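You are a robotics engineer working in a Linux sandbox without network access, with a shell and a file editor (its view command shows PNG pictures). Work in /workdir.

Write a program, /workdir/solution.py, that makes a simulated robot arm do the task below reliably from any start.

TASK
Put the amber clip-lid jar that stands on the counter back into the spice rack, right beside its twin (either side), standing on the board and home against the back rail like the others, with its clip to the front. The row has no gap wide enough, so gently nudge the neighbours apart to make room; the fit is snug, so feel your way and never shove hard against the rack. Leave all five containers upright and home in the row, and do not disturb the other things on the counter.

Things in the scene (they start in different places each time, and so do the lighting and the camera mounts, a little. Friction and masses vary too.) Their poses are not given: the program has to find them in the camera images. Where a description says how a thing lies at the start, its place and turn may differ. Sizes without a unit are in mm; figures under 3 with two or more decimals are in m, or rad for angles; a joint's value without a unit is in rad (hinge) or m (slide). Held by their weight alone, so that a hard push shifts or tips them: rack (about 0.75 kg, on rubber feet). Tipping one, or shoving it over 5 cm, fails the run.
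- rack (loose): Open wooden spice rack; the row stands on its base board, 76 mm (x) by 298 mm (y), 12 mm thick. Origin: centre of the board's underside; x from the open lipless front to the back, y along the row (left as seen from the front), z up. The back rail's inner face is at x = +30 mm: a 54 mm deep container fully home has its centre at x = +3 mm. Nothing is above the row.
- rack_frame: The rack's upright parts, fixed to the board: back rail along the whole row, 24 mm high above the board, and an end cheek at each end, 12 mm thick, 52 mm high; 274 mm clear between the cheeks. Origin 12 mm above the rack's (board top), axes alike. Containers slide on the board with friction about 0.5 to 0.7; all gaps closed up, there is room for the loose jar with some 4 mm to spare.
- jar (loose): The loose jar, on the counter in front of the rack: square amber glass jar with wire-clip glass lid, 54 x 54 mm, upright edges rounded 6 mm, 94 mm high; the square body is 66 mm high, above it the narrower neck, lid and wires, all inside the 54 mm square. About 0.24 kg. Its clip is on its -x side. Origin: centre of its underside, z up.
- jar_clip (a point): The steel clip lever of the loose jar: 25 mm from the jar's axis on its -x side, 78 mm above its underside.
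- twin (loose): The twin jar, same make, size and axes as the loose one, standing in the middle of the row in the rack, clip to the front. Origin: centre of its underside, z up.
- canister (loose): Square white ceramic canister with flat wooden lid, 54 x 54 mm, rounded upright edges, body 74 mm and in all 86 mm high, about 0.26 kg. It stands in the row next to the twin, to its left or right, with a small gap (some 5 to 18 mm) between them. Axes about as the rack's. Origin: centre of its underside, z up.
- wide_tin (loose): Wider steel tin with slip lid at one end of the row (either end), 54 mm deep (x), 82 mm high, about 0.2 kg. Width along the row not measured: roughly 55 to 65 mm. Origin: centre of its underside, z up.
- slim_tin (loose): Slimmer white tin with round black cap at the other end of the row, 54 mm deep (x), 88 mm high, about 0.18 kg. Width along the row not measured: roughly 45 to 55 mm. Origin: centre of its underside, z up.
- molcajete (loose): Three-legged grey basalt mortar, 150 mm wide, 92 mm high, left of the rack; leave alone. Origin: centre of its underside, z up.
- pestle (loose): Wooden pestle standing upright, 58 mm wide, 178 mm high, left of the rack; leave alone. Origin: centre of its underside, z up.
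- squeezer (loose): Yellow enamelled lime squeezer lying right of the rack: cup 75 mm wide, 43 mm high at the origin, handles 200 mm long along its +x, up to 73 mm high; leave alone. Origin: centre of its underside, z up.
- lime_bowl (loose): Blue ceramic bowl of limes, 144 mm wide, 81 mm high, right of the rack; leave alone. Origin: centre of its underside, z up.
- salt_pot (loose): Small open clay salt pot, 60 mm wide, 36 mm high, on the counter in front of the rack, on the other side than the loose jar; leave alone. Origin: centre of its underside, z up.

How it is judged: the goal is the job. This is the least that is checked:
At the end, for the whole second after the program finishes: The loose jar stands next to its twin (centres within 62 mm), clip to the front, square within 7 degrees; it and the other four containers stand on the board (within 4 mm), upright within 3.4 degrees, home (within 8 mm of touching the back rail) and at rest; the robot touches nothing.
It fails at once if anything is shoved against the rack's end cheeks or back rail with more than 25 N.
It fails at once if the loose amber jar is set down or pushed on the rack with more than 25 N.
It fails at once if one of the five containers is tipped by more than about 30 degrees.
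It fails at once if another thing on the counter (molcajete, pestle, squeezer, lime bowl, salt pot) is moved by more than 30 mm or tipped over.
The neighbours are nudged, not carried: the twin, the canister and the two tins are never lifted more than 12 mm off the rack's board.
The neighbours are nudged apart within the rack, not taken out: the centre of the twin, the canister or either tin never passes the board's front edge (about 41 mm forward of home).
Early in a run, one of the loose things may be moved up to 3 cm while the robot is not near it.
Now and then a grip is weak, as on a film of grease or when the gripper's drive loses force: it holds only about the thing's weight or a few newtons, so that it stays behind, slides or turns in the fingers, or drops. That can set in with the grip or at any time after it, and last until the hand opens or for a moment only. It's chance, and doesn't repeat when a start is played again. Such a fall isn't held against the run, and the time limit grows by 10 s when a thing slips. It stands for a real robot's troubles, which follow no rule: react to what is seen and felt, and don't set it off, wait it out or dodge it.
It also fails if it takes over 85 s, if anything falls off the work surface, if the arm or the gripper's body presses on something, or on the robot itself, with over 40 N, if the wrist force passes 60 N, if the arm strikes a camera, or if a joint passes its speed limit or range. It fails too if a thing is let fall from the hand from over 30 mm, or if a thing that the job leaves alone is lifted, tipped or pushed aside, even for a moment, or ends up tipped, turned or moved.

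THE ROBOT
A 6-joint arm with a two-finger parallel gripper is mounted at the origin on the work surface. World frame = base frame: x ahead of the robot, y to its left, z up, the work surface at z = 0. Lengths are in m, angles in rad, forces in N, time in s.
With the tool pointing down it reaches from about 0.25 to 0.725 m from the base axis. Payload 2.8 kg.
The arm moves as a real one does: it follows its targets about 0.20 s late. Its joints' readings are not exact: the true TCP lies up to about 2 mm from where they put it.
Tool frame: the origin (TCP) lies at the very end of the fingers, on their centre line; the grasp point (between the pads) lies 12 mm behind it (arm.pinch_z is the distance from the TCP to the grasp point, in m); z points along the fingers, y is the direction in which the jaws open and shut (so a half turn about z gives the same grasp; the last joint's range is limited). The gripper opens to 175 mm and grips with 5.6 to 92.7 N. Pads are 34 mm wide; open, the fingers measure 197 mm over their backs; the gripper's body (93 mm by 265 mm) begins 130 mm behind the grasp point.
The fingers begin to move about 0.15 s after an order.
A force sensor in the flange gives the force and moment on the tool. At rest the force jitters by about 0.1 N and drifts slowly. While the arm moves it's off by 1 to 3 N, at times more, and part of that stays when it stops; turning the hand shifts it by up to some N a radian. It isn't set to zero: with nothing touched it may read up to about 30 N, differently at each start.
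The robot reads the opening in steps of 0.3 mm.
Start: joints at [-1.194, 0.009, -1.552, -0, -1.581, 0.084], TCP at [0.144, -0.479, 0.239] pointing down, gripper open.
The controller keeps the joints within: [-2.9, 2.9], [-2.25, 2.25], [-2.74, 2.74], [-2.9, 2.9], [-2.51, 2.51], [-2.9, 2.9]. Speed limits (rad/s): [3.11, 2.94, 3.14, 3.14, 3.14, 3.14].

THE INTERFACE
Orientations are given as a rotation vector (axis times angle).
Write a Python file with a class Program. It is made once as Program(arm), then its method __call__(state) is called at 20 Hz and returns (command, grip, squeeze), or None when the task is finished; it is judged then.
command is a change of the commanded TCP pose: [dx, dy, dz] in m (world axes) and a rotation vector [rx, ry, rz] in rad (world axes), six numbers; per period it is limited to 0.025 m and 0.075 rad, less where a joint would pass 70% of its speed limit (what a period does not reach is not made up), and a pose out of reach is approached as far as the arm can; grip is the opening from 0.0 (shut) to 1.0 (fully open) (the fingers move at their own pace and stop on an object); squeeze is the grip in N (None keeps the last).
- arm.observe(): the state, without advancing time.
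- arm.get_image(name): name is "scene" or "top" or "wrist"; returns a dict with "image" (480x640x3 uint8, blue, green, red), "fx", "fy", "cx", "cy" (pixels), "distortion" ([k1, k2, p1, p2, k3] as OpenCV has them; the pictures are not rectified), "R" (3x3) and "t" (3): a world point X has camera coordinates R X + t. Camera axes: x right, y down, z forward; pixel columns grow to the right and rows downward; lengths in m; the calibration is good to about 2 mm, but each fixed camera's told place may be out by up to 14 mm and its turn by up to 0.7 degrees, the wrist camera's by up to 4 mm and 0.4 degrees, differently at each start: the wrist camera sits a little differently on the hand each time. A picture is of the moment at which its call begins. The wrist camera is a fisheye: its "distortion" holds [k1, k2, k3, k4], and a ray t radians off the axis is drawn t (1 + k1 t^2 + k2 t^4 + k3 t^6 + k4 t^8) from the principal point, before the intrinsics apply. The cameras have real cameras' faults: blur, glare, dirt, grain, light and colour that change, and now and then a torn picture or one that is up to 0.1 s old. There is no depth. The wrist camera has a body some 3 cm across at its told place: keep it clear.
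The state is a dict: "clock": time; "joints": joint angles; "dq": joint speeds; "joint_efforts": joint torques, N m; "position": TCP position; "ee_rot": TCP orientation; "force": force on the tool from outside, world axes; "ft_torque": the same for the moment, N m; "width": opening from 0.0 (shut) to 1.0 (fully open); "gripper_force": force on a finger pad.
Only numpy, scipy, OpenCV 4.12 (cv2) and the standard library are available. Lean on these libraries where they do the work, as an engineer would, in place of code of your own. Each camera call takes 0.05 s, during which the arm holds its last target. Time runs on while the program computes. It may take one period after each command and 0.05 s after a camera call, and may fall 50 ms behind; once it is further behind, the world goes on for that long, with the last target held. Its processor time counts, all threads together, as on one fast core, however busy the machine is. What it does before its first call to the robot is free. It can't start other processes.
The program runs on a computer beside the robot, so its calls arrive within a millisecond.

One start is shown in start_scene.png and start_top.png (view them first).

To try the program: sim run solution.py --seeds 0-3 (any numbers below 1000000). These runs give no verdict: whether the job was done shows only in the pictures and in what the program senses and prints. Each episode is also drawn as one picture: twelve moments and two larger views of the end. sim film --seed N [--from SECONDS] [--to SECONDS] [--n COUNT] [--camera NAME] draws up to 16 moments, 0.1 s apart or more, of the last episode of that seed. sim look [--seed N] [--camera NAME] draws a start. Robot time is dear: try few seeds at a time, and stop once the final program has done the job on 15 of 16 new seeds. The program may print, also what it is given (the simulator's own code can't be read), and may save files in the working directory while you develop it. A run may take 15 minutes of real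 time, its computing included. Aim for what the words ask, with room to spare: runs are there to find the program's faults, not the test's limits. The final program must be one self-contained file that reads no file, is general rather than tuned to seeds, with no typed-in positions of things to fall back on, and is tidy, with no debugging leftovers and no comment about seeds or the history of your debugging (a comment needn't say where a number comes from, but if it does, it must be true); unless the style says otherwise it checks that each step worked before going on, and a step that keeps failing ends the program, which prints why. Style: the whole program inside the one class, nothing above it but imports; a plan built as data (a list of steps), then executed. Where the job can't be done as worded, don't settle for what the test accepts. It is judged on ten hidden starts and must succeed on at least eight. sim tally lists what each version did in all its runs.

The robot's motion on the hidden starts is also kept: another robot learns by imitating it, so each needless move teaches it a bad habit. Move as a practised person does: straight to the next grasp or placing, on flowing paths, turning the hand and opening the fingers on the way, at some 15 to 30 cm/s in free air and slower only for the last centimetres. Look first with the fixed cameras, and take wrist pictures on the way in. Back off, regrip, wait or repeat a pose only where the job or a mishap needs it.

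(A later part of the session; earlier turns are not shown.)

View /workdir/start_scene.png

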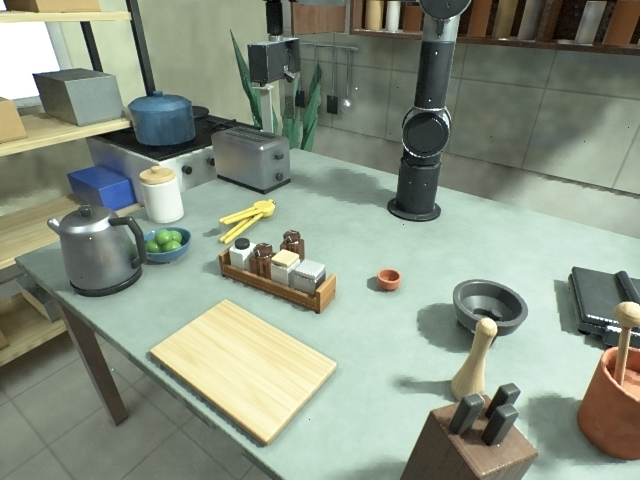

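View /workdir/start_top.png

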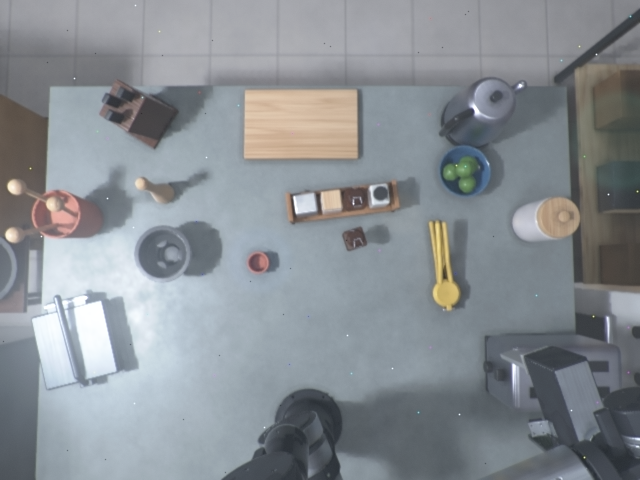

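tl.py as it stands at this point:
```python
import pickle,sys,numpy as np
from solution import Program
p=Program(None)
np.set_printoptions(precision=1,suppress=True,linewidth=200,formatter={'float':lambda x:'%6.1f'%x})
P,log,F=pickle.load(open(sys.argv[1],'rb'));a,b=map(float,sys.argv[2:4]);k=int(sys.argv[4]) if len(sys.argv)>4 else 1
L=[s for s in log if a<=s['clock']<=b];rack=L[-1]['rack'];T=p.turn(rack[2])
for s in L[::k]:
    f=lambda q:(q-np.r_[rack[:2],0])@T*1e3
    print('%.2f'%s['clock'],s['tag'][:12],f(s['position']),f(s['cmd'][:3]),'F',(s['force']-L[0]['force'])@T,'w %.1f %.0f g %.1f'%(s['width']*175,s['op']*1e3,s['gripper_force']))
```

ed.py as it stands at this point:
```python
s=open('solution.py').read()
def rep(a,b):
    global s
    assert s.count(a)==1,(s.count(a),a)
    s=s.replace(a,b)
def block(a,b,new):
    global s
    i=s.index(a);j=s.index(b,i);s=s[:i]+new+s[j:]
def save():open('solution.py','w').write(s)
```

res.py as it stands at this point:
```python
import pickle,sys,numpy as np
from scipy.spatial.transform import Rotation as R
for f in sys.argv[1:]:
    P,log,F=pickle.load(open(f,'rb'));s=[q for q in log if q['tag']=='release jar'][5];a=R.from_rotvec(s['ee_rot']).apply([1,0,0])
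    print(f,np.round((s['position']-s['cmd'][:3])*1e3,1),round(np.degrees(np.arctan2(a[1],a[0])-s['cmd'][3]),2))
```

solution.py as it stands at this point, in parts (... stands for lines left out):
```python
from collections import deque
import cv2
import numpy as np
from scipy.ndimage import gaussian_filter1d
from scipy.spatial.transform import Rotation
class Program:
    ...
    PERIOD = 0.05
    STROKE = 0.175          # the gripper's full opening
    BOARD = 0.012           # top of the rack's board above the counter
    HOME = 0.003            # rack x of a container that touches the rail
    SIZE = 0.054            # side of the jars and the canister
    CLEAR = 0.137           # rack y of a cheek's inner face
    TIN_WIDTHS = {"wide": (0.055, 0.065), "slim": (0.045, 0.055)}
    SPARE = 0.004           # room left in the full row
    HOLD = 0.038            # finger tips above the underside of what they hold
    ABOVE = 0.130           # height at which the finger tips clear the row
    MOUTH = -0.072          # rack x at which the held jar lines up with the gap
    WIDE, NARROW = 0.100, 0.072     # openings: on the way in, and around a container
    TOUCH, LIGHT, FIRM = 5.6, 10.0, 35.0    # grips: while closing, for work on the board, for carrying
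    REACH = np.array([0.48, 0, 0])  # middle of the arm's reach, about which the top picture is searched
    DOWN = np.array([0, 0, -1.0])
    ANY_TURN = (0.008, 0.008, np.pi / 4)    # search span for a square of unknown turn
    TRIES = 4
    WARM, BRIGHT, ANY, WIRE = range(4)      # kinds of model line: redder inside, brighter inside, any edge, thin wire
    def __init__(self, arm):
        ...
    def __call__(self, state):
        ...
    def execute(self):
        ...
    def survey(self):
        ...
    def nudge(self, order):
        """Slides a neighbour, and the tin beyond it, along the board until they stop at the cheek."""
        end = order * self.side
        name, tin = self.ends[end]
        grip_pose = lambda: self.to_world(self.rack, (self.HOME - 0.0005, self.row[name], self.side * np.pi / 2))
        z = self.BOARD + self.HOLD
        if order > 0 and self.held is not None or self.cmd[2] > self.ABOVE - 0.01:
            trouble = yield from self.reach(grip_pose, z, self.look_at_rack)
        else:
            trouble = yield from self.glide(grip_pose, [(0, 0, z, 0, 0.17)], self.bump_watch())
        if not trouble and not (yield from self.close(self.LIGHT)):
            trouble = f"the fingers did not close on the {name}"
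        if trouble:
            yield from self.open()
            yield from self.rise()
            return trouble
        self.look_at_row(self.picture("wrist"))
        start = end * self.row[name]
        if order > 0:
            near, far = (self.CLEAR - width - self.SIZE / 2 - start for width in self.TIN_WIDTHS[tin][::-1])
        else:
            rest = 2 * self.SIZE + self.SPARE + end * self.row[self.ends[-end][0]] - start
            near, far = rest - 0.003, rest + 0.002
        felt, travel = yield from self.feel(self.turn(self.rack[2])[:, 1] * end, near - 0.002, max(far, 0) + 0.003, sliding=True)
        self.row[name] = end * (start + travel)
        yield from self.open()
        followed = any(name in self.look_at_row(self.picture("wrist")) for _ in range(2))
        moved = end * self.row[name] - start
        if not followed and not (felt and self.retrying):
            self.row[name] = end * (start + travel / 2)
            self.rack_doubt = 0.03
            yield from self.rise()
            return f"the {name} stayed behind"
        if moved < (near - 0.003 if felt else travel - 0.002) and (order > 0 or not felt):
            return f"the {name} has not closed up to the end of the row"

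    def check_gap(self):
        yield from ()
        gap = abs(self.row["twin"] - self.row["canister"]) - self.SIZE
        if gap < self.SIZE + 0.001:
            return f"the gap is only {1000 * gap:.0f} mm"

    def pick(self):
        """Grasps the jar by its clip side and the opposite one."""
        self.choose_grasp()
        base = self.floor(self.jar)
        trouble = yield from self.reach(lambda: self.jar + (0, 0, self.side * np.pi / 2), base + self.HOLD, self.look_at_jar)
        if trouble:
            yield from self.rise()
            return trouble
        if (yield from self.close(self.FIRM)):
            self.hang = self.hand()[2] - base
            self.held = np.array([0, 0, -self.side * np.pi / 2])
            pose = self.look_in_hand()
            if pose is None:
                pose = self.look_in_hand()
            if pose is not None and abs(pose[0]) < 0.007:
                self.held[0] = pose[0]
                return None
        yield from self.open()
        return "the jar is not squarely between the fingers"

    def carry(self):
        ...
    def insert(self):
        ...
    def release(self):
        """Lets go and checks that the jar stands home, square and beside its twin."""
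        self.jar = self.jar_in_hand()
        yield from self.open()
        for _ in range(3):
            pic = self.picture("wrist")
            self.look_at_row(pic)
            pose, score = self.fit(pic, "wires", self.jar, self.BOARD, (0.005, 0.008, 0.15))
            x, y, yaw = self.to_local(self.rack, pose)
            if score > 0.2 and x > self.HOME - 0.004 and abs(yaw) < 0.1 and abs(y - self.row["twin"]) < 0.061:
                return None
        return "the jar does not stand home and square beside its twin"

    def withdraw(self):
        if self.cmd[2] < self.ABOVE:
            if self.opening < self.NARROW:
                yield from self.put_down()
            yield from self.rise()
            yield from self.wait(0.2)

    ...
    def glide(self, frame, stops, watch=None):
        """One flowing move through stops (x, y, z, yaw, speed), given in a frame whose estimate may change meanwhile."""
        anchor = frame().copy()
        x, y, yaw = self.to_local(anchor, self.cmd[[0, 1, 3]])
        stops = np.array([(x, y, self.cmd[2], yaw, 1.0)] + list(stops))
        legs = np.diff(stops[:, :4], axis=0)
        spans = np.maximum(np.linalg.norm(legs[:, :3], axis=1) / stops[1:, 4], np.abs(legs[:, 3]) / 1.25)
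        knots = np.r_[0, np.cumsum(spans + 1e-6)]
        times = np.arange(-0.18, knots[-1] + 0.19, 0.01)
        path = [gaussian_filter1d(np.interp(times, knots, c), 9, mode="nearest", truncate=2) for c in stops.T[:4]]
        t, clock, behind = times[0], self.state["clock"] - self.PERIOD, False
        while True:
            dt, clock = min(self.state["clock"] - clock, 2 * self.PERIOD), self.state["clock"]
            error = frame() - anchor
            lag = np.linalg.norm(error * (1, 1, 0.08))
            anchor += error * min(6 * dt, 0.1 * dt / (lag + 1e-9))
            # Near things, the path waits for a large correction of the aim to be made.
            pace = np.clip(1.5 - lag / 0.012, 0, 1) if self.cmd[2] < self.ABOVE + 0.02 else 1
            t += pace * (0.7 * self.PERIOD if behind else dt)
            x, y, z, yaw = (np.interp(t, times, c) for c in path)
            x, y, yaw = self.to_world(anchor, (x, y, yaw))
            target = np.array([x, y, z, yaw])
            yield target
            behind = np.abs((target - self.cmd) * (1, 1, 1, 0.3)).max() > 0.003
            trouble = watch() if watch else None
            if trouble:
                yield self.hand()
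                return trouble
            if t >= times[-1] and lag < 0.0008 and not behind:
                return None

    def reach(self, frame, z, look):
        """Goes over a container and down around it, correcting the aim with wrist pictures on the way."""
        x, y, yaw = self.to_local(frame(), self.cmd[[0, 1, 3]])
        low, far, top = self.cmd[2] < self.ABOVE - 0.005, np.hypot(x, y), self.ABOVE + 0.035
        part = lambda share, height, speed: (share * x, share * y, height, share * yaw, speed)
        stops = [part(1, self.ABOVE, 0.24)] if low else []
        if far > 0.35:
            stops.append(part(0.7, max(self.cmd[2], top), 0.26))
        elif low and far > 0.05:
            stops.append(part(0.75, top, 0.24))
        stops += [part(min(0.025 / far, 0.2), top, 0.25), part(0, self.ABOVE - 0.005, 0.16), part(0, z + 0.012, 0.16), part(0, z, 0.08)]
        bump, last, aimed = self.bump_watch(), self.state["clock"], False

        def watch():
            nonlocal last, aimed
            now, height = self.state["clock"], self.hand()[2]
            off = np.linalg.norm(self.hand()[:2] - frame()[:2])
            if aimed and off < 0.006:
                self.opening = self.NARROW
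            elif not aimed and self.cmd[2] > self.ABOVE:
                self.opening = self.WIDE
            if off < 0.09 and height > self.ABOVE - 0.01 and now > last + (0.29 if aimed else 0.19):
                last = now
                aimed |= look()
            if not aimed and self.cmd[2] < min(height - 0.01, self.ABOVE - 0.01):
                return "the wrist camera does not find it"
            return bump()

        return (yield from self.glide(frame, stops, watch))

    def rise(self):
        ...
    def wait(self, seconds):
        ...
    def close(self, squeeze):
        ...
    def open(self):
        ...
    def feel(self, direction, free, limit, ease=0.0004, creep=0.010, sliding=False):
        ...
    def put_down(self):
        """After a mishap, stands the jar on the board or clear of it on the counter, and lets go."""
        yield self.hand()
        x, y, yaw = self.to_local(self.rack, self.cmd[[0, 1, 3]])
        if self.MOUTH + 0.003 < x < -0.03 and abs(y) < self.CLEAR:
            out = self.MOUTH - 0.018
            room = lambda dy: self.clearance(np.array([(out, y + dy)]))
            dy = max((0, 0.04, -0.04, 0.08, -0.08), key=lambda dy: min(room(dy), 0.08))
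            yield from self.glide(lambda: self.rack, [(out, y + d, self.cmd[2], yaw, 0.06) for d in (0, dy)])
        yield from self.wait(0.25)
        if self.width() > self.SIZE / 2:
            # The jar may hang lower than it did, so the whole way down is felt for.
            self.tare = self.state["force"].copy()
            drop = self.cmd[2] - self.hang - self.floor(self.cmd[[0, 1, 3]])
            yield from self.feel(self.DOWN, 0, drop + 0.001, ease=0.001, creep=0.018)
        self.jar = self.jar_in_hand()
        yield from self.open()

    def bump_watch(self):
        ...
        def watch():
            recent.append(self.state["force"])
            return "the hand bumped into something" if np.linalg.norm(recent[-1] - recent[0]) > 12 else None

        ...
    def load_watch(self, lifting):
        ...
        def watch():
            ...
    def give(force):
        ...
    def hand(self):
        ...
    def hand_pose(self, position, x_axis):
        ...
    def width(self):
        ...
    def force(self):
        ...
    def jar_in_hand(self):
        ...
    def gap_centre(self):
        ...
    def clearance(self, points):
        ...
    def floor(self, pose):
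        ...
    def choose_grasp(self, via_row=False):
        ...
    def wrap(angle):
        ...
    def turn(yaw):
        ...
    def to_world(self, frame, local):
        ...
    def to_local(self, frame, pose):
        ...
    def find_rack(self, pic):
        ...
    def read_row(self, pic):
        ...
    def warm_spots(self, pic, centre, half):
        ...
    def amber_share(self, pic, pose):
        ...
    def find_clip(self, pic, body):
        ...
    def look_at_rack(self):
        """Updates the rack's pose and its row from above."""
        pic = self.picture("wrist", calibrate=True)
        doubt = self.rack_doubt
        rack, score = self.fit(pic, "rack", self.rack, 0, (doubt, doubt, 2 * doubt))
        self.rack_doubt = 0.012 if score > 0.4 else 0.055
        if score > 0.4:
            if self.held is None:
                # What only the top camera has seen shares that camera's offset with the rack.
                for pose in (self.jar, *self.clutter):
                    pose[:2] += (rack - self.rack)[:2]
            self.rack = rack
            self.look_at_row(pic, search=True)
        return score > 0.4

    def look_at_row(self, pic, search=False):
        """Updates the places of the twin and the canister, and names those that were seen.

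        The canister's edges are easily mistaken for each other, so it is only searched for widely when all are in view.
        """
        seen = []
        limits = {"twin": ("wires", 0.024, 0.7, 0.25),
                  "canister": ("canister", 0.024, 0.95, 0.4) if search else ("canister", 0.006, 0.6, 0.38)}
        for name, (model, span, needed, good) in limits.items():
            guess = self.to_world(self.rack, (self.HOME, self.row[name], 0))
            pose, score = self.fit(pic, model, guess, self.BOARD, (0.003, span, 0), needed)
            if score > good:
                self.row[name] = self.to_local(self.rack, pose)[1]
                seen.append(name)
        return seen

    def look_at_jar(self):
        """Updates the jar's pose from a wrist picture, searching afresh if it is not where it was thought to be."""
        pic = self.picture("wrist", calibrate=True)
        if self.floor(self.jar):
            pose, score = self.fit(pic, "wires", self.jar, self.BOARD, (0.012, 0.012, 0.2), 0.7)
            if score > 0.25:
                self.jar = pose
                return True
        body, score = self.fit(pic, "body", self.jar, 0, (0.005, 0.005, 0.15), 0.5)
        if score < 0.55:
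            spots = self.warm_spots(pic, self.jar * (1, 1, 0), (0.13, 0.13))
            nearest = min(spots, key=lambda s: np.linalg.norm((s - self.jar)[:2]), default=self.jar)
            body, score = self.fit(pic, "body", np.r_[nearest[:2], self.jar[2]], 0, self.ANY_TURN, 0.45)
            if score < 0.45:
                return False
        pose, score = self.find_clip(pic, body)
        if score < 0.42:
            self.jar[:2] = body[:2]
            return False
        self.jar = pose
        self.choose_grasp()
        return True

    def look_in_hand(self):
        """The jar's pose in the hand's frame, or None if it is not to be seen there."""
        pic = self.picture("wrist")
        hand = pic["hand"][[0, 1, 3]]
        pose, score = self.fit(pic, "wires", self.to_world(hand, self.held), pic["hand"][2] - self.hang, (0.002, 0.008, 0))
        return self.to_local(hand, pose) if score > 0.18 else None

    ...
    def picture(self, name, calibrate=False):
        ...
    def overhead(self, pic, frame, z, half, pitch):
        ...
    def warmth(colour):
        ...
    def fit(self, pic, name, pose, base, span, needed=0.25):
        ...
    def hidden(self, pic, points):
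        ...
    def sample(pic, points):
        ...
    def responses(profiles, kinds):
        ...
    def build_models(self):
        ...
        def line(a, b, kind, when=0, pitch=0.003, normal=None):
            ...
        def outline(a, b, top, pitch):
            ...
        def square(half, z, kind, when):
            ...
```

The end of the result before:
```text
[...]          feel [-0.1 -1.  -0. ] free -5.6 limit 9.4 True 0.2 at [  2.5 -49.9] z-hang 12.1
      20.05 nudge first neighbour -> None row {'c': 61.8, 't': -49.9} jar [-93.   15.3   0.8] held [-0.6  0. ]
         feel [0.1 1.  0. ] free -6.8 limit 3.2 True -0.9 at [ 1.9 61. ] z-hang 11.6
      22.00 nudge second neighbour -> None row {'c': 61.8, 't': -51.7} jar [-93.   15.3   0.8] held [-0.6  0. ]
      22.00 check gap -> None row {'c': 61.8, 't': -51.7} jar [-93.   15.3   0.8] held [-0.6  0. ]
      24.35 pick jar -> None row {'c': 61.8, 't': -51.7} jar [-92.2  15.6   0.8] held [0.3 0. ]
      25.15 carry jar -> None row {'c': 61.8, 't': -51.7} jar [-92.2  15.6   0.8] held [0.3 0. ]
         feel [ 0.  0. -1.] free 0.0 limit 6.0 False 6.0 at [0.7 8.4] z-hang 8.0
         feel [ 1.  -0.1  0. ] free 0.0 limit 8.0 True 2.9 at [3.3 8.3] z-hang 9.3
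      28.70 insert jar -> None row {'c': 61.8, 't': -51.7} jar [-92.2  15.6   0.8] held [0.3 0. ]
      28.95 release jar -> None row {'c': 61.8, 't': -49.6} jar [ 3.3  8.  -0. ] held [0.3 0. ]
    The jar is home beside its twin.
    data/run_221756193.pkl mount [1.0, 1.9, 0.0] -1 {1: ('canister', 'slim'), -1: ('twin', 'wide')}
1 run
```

```bash
cd /workdir; python3 tl.py data/run_221756193.pkl 26.6 28.7 2; python3 - <<'E'
from ed import *
rep("""                yield self.hand()
                return trouble
""","""                # The arm trails its target: halfway there it comes to rest without backing up.
                yield self.hand() if trouble == self.BUMP else (self.hand() + self.cmd) / 2
                return trouble
""")
rep('return "the hand bumped into something" if','return self.BUMP if')
rep("    TRIES = 4\n",'    BUMP = "the hand bumped into something"\n    TRIES = 4\n')
rep("""        yield self.hand()
        x, y, yaw = self.to_local(self.rack, self.cmd[[0, 1, 3]])
""","""        self.squeeze = self.TOUCH
        x, y, yaw = self.to_local(self.rack, self.cmd[[0, 1, 3]])
""")
rep("""        yield from self.wait(0.25)
        if self.width() > self.SIZE / 2:
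""","""        holding = lambda: abs(self.width() - self.SIZE) < 0.003
        if holding():
            yield from self.wait(0.25)
        if holding():
""")
rep("""            if trouble:
                yield from self.put_down()
                return trouble
""","""            if trouble:
                yield self.hand()
                yield from self.put_down()
                return trouble
""")
rep("drop + 0.001, ease=0.001, creep=0.018","drop + 0.001, ease=0.001, creep=0.015")
rep("""            if self.opening < self.NARROW:
                yield from self.put_down()
""","")
rep("min(0.025 / far, 0.2)","0.025 / max(far, 0.125)")
rep("if aimed and off < 0.006:","if aimed and self.cmd[2] < top - 0.015:")
rep("""        if score < 0.42:
            self.jar[:2] = body[:2]
""","""        if score < 0.42:
            if np.linalg.norm((body - self.jar)[:2]) < 0.05:
                self.jar[:2] = body[:2]
""")
block("    def look_at_row","    def look_at_jar",'''    def locate(self, pic, name, search=False):
        """Updates the place of the twin or the canister in the row; tells whether it was seen.

        The canister's edges are easily mistaken for each other, so it is searched for widely only if all are in view.
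        """
        if name == "twin":
            model, span, needed, good = "wires", 0.024, 0.7, 0.25
        else:
            model, span, needed, good = ("canister", 0.024, 0.95, 0.4) if search else ("canister", 0.006, 0.6, 0.38)
        guess = self.to_world(self.rack, (self.HOME, self.row[name], 0))
        pose, score = self.fit(pic, model, guess, self.BOARD, (0.003, span, 0), needed)
        if score > good:
            self.row[name] = self.to_local(self.rack, pose)[1]
        return score > good

''')
rep("            self.look_at_row(pic, search=True)\n","            for name in self.row:\n                self.locate(pic, name, search=True)\n")
rep('''        self.look_at_row(self.picture("wrist"))\n''','''        self.locate(self.picture("wrist"), name)\n''')
rep('any(name in self.look_at_row(self.picture("wrist")) for','any(self.locate(self.picture("wrist"), name) for')
rep("""            pic = self.picture("wrist")
            self.look_at_row(pic)
            pose, score = self.fit(pic, "wires", self.jar""","""            pose, score = self.fit(self.picture("wrist"), "wires", self.jar""")
rep("if gap < self.SIZE + 0.001:","if gap < self.SIZE - 0.001:")
rep("""        yield from ()
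""",'''        """Checks the room that was made, allowing for the error in the canister's place."""
        yield from ()
''')
save()
E
python3 mkdev.py; mv data/run_* old/
inj(){ cp dev.py inj_$1.py; cat >> inj_$1.py; }
inj mid <<'E'
Dev=Program
class Program(Dev):
    k=0;short=True
    def release(s):
        if s.short:
            s.short=False
            x,y,yaw=s.to_local(s.rack,s.cmd[[0,1,3]])
            yield from s.glide(lambda:s.rack,[(x-.009,y,s.cmd[2],yaw,.03)]);yield from s.wait(.3)
        return (yield from Dev.release(s))
    def __call__(s,st):
        r=Dev.__call__(s,st)
        if r and s.tag=='carry jar':
            s.k+=1
            if 16<=s.k<=18: return r[0],0.056/0.175,r[2]
        return r
E
sim run inj_mid.py --seeds 112,122 | grep -v drawn | sed 's/| rack.*row/row/'; python3 res.py data/run_*
```

```text
26.60 insert jar [ -18.7    8.5   56.6] [  -4.7    8.5   54.0] F [   0.0    0.0    0.0] w 54.1 0 g 10.0
26.70 insert jar [ -12.4    8.5   55.6] [  -1.1    8.5   54.0] F [  -0.2    0.4    3.6] w 54.1 0 g 10.0
26.80 insert jar [  -7.1    8.4   54.9] [   0.3    8.5   53.6] F [  -0.1   -0.1    3.1] w 54.1 0 g 10.0
26.90 insert jar [  -3.1    8.4   54.4] [   0.3    8.5   52.9] F [  -0.4    0.0    2.9] w 54.1 0 g 10.0
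27.00 insert jar [  -1.0    8.4   53.9] [   0.3    8.5   52.2] F [  -0.2    0.1    2.4] w 54.1 0 g 10.0
27.10 insert jar [  -0.4    8.4   53.4] [   0.3    8.5   51.5] F [  -0.6    0.2    3.1] w 54.1 0 g 10.0
27.20 insert jar [  -0.4    8.4   53.0] [   0.3    8.5   50.8] F [   0.4   -0.4    3.0] w 54.1 0 g 10.0
27.30 insert jar [  -0.5    8.4   52.5] [   0.3    8.5   50.1] F [   0.6   -0.0    3.5] w 54.1 0 g 10.0
27.40 insert jar [  -0.6    8.4   51.9] [   0.3    8.5   49.4] F [  -0.4    0.1    3.1] w 54.1 0 g 10.0
27.50 insert jar [  -0.0    8.4   51.4] [   0.3    8.5   48.7] F [  -0.3    0.2    2.8] w 54.1 0 g 10.0
27.60 insert jar [   0.7    8.4   50.9] [   0.3    8.5   48.0] F [  -0.3    0.4    3.2] w 54.1 0 g 10.0
27.70 insert jar [   1.2    8.4   50.4] [   0.3    8.5   47.3] F [  -0.5    0.2    3.2] w 54.1 0 g 10.0
27.80 insert jar [   1.1    8.3   49.4] [   0.3    8.5   46.6] F [   0.5    0.2    3.4] w 54.1 0 g 10.0
27.90 insert jar [   1.0    8.4   48.4] [   0.3    8.5   45.9] F [   0.5   -0.1    3.4] w 54.1 0 g 10.0
28.00 insert jar [   0.7    8.4   47.5] [   0.3    8.5   48.6] F [   1.1   -0.2    3.1] w 54.1 0 g 10.0
28.10 insert jar [   0.5    8.4   47.2] [   0.8    8.5   48.6] F [   1.0   -0.0    2.3] w 54.1 0 g 10.0
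28.20 insert jar [   0.5    8.4   47.2] [   1.8    8.5   48.8] F [   0.6    0.1    2.4] w 54.1 0 g 10.0
28.30 insert jar [   0.5    8.4   47.2] [   2.8    8.5   48.9] F [   1.0   -0.1    0.6] w 54.1 0 g 10.0
28.40 insert jar [   0.7    8.4   47.7] [   3.8    8.5   48.9] F [   0.0    0.1    0.6] w 54.1 0 g 10.0
28.50 insert jar [   2.0    8.4   48.4] [   4.8    8.5   48.9] F [   0.1    0.1    0.4] w 54.1 0 g 10.0
28.60 insert jar [   3.2    8.3   48.8] [   5.8    8.5   48.9] F [  -1.3    0.3    1.2] w 54.1 0 g 10.0
28.70 release jar [   3.3    8.3   48.8] [   3.2    8.5   48.9] F [  -4.2    0.1    2.4] w 54.1 72 g 10.0
seed 112: ran (34.65 s)
  peaks (forces smoothed over 0.04 s; joint_speed as a share of its limit): {'wrist_N': 11.64, 'joint_speed': 0.56}
  printed:
      0.05 survey -> None row {'c': 35.3, 't': -30.2} jar [  44.7 -253.3   85.6] held None
         feel [-0.2 -1.  -0. ] free 22.8 limit 37.8 True 30.6 at [  2.  -61.1] z-hang 13.8
      6.50 nudge first neighbour -> None row {'c': 35.3, 't': -61.5} jar [  51.  -252.1   87. ] held None
         feel [0.2 1.  0. ] free 11.5 limit 21.5 True 15.0 at [ 1.9 50.3] z-hang 12.5
      9.30 nudge second neighbour -> None row {'c': 50.0, 't': -61.5} jar [  51.  -252.1   87. ] held None
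      9.30 check gap -> None row {'c': 50.0, 't': -61.5} jar [  51.  -252.1   87. ] held None
      12.45 pick jar -> None row {'c': 50.0, 't': -61.5} jar [  50.9 -233.6   85. ] held [-1.  0.]
        PUT DOWN [0.51, 0.51, 0.51, 0.52]
          |13.20 [486. -98.  72.] [0. 0. 0.] w53.8 g35.0
          |13.25 [484. -97.  76.] [ 2.5 -1.4  2.8] w53.8 g35.0
          |13.30 [481. -95.  80.] [ 3.4 -2.4  2.7] w53.8 g35.0
          |13.35 [473. -91.  82.] [ 2.5 -3.2  2.2] w53.8 g35.0
          |13.45 [455. -82.  85.] [-1.3  1.   1.6] w53.8 g35.0
          |13.50 [448. -79.  86.] [0.4 0.1 1. ] w53.8 g35.0
          |13.55 [442. -75.  86.] [ 3.5 -0.9  2.1] w53.8 g35.0
          |13.60 [433. -71.  86.] [ 0.8 -1.4  1.6] w53.8 g35.0
          |13.70 [415. -62.  86.] [-1.1  0.1  0.7] w53.8 g35.0
          |13.75 [408. -58.  87.] [-0.3 -0.1  3.7] w55.4 g0.0
          |13.80 [402. -55.  87.] [0. 0. 0.] w55.7 g0.0
          |13.85 [394. -51.  87.] [-4.   0.5 -0.6] w56.0 g0.0
          |13.90 [391. -49.  88.] [-3.7  2.7 -0.6] w56.0 g0.0
          |13.95 [391. -49.  88.] [-1.4  1.9  0.3] w50.6 g0.0
          |14.00 [391. -49.  88.] [-0.2  4.2 -0.8] w44.2 g5.5
          |14.05 [390. -49.  88.] [-0.4  1.4  8.5] w44.2 g5.6
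          |14.10 [390. -49.  88.] [ 0.8  1.7 11.3] w44.2 g5.6
          |14.15 [390. -49.  87.] [ 1.   1.6 10.9] w44.5 g5.6
          |14.20 [390. -49.  87.] [ 1.5  2.  11.4] w44.5 g5.6
          |14.25 [390. -49.  87.] [-0.3  1.3  0.9] w49.9 g0.0
          |14.30 [390. -49.  87.] [-0.6  1.7  0.3] w60.1 g0.0
      14.35 carry jar -> the grip gave way row {'c': 50.0, 't': -61.5} jar [ -55.4 -205.2   57.6] held [-1.  0.]
    14.3 s, carry jar: the grip gave way
      16.25 pick jar -> None row {'c': 50.0, 't': -61.5} jar [ -54.3 -204.9   54.7] held [-1.2  0. ]
        PUT DOWN [0.53, 0.51, 0.46, 0.45]
          |16.50 [391. -48.  39.] [0. 0. 0.] w53.8 g35.0
          |16.60 [389. -48.  41.] [-1.4  0.2 -3.3] w53.8 g35.0
          |16.70 [390. -48.  46.] [-1.3  0.4 -3.8] w53.8 g35.0
          |16.80 [390. -48.  53.] [-1.6  0.2 -4.1] w53.8 g35.0
          |16.90 [390. -48.  62.] [-1.3 -0.3 -3.3] w53.8 g35.0
          |17.00 [389. -47.  72.] [-1.4  0.9 -3.2] w54.1 g24.2
          |17.05 [387. -46.  76.] [ 0.1 -0.1 -2.5] w54.1 g22.6
          |17.10 [384. -43.  80.] [ 2.4 -1.1 -1.4] w53.8 g35.0
          |17.15 [377. -39.  82.] [-0.1 -0.8 -3. ] w53.8 g35.0
          |17.25 [366. -28.  85.] [-2.   0.5 -3.1] w53.8 g35.0
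         feel [ 0.  0. -1.] free 0.0 limit 45.9 True 40.6 at [ -89.3 -180.9] z-hang 4.0
          |20.25 [361. -17.  47.] [0. 0. 0.] w54.1 g5.6
          |20.30 [361. -17.  47.] [-0.   0.1  0.1] w54.1 g5.6
          |20.35 [361. -17.  46.] [-0.1  0.1  0.3] w54.1 g5.6
          |20.40 [361. -17.  45.] [-0.  -0.1  0.3] w54.1 g5.6
          |20.45 [361. -17.  44.] [-0.5 -0.3 -0.1] w54.1 g5.6
          |20.50 [361. -17.  44.] [-0.4 -0.1  1.9] w54.1 g5.6
          |20.55 [361. -17.  43.] [-2.6  0.4 13.2] w54.1 g5.6
          |20.60 [362. -17.  43.] [-2.   0.2 13.7] w54.1 g5.6
          |20.65 [362. -17.  43.] [-1.7  0.2 12.7] w54.1 g5.6
          |20.70 [362. -17.  43.] [-1.7  0.1 12.4] w54.1 g5.6
          |20.75 [362. -17.  43.] [-1.8 -0.2 12.1] w54.1 g5.6
          |20.80 [362. -17.  43.] [1.  0.2 3.7] w59.5 g0.0
      20.85 carry jar -> the jar slid in the fingers row {'c': 50.0, 't': -61.5} jar [ -90.1 -180.    42.7] held [-1.2  0. ]
    20.9 s, carry jar: the jar slid in the fingers
      22.90 pick jar -> None row {'c': 50.0, 't': -61.5} jar [ -88.5 -180.1   42.7] held [-1.  0.]
      24.80 carry jar -> None row {'c': 50.0, 't': -61.5} jar [ -88.5 -180.1   42.7] held [-1.  0.]
         feel [ 0.  0. -1.] free 0.0 limit 6.0 True 1.8 at [ 0.1 -6.3] z-hang 12.6
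         feel [ 1.  -0.2  0. ] free 0.0 limit 8.0 True 3.1 at [ 2.8 -6.9] z-hang 14.1
      27.55 insert jar -> None row {'c': 50.0, 't': -61.5} jar [ -88.5 -180.1   42.7] held [-1.  0.]
      28.80 release jar -> the jar does not stand home and square beside its twin row {'c': 50.0, 't': -61.5} jar [-6.2 -5.8 -0. ] held [-1.  0.]
    28.8 s, release jar: the jar does not stand home and square beside its twin
      30.85 pick jar -> None row {'c': 50.0, 't': -61.5} jar [-5.9 -5.5  0.8] held [-0.3  0. ]
      30.85 carry jar -> None row {'c': 50.0, 't': -61.5} jar [-5.9 -5.5  0.8] held [-0.3  0. ]
         feel [ 0.  0. -1.] free 0.0 limit 6.0 True 0.0 at [-4.8 -5. ] z-hang 12.0
         feel [ 1.  -0.2  0. ] free 0.0 limit 8.0 True 3.3 at [ 3.  -6.2] z-hang 12.5
      31.85 insert jar -> None row {'c': 50.0, 't': -61.5} jar [-5.9 -5.5  0.8] held [-0.3  0. ]
      32.10 release jar -> None row {'c': 50.0, 't': -61.5} jar [ 3.  -5.9  0. ] held [-0.3  0. ]
    The jar is home beside its twin.
    data/run_222196614.pkl mount [0.0, 3.0, 1.5] -1 {1: ('canister', 'wide'), -1: ('twin', 'slim')}
seed 122: ran (23.05 s)
  peaks (forces smoothed over 0.04 s; joint_speed as a share of its limit): {'wrist_N': 10.24, 'joint_speed': 0.23}
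  printed:
      0.05 survey -> None row {'c': 31.8, 't': -33.7} jar [-99.9 -90.   -3.4] held None
         feel [-0.1 -1.  -0. ] free 24.6 limit 39.6 True 32.0 at [  1.8 -61.1] z-hang 13.9
      6.40 nudge first neighbour -> None row {'c': 31.8, 't': -60.7} jar [-99.9 -90.   -3.4] held None
         feel [0.1 1.  0. ] free 15.1 limit 25.1 True 19.1 at [ 1.7 51.5] z-hang 12.3
      9.40 nudge second neighbour -> None row {'c': 52.3, 't': -60.7} jar [-99.9 -90.   -3.4] held None
      9.40 check gap -> None row {'c': 52.3, 't': -60.7} jar [-99.9 -90.   -3.4] held None
      12.00 pick jar -> None row {'c': 52.3, 't': -60.7} jar [-101.4  -68.1   -5.4] held [-0.3  0. ]
      13.05 carry jar -> None row {'c': 52.3, 't': -60.7} jar [-101.4  -68.1   -5.4] held [-0.3  0. ]
         feel [ 0.  0. -1.] free 0.0 limit 6.0 True 2.1 at [-1.4 -4.7] z-hang 12.4
         feel [ 1.  -0.1  0. ] free 0.0 limit 8.0 True 2.9 at [ 2.6 -4.5] z-hang 13.6
      15.70 insert jar -> None row {'c': 52.3, 't': -60.7} jar [-101.4  -68.1   -5.4] held [-0.3  0. ]
      16.95 release jar -> the jar does not stand home and square beside its twin row {'c': 52.3, 't': -60.7} jar [-6.4 -4.6 -0. ] held [-0.3  0. ]
    16.9 s, release jar: the jar does not stand home and square beside its twin
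      19.00 pick jar -> None row {'c': 52.3, 't': -60.7} jar [-5.8 -3.5  1.5] held [-0.3  0. ]
      19.00 carry jar -> None row {'c': 52.3, 't': -60.7} jar [-5.8 -3.5  1.5] held [-0.3  0. ]
         feel [ 0.  0. -1.] free 0.0 limit 6.0 True 0.4 at [-0.7 -2.6] z-hang 12.0
         feel [ 1.  -0.1  0. ] free 0.0 limit 8.0 True 3.1 at [ 2.8 -3.6] z-hang 12.1
      20.25 insert jar -> None row {'c': 52.3, 't': -60.7} jar [-5.8 -3.5  1.5] held [-0.3  0. ]
      20.50 release jar -> None row {'c': 52.3, 't': -60.7} jar [ 2.8 -3.2  0. ] held [-0.3  0. ]
    The jar is home beside its twin.
    data/run_222080179.pkl mount [1.9, 0.9, 4.5] -1 {1: ('canister', 'wide'), -1: ('twin', 'slim')}
2 run
data/run_222080179.pkl [ 3.7 -0.5 -0.3] -0.01
data/run_222196614.pkl [ 3.6 -1.1 -0.2] -0.01
```

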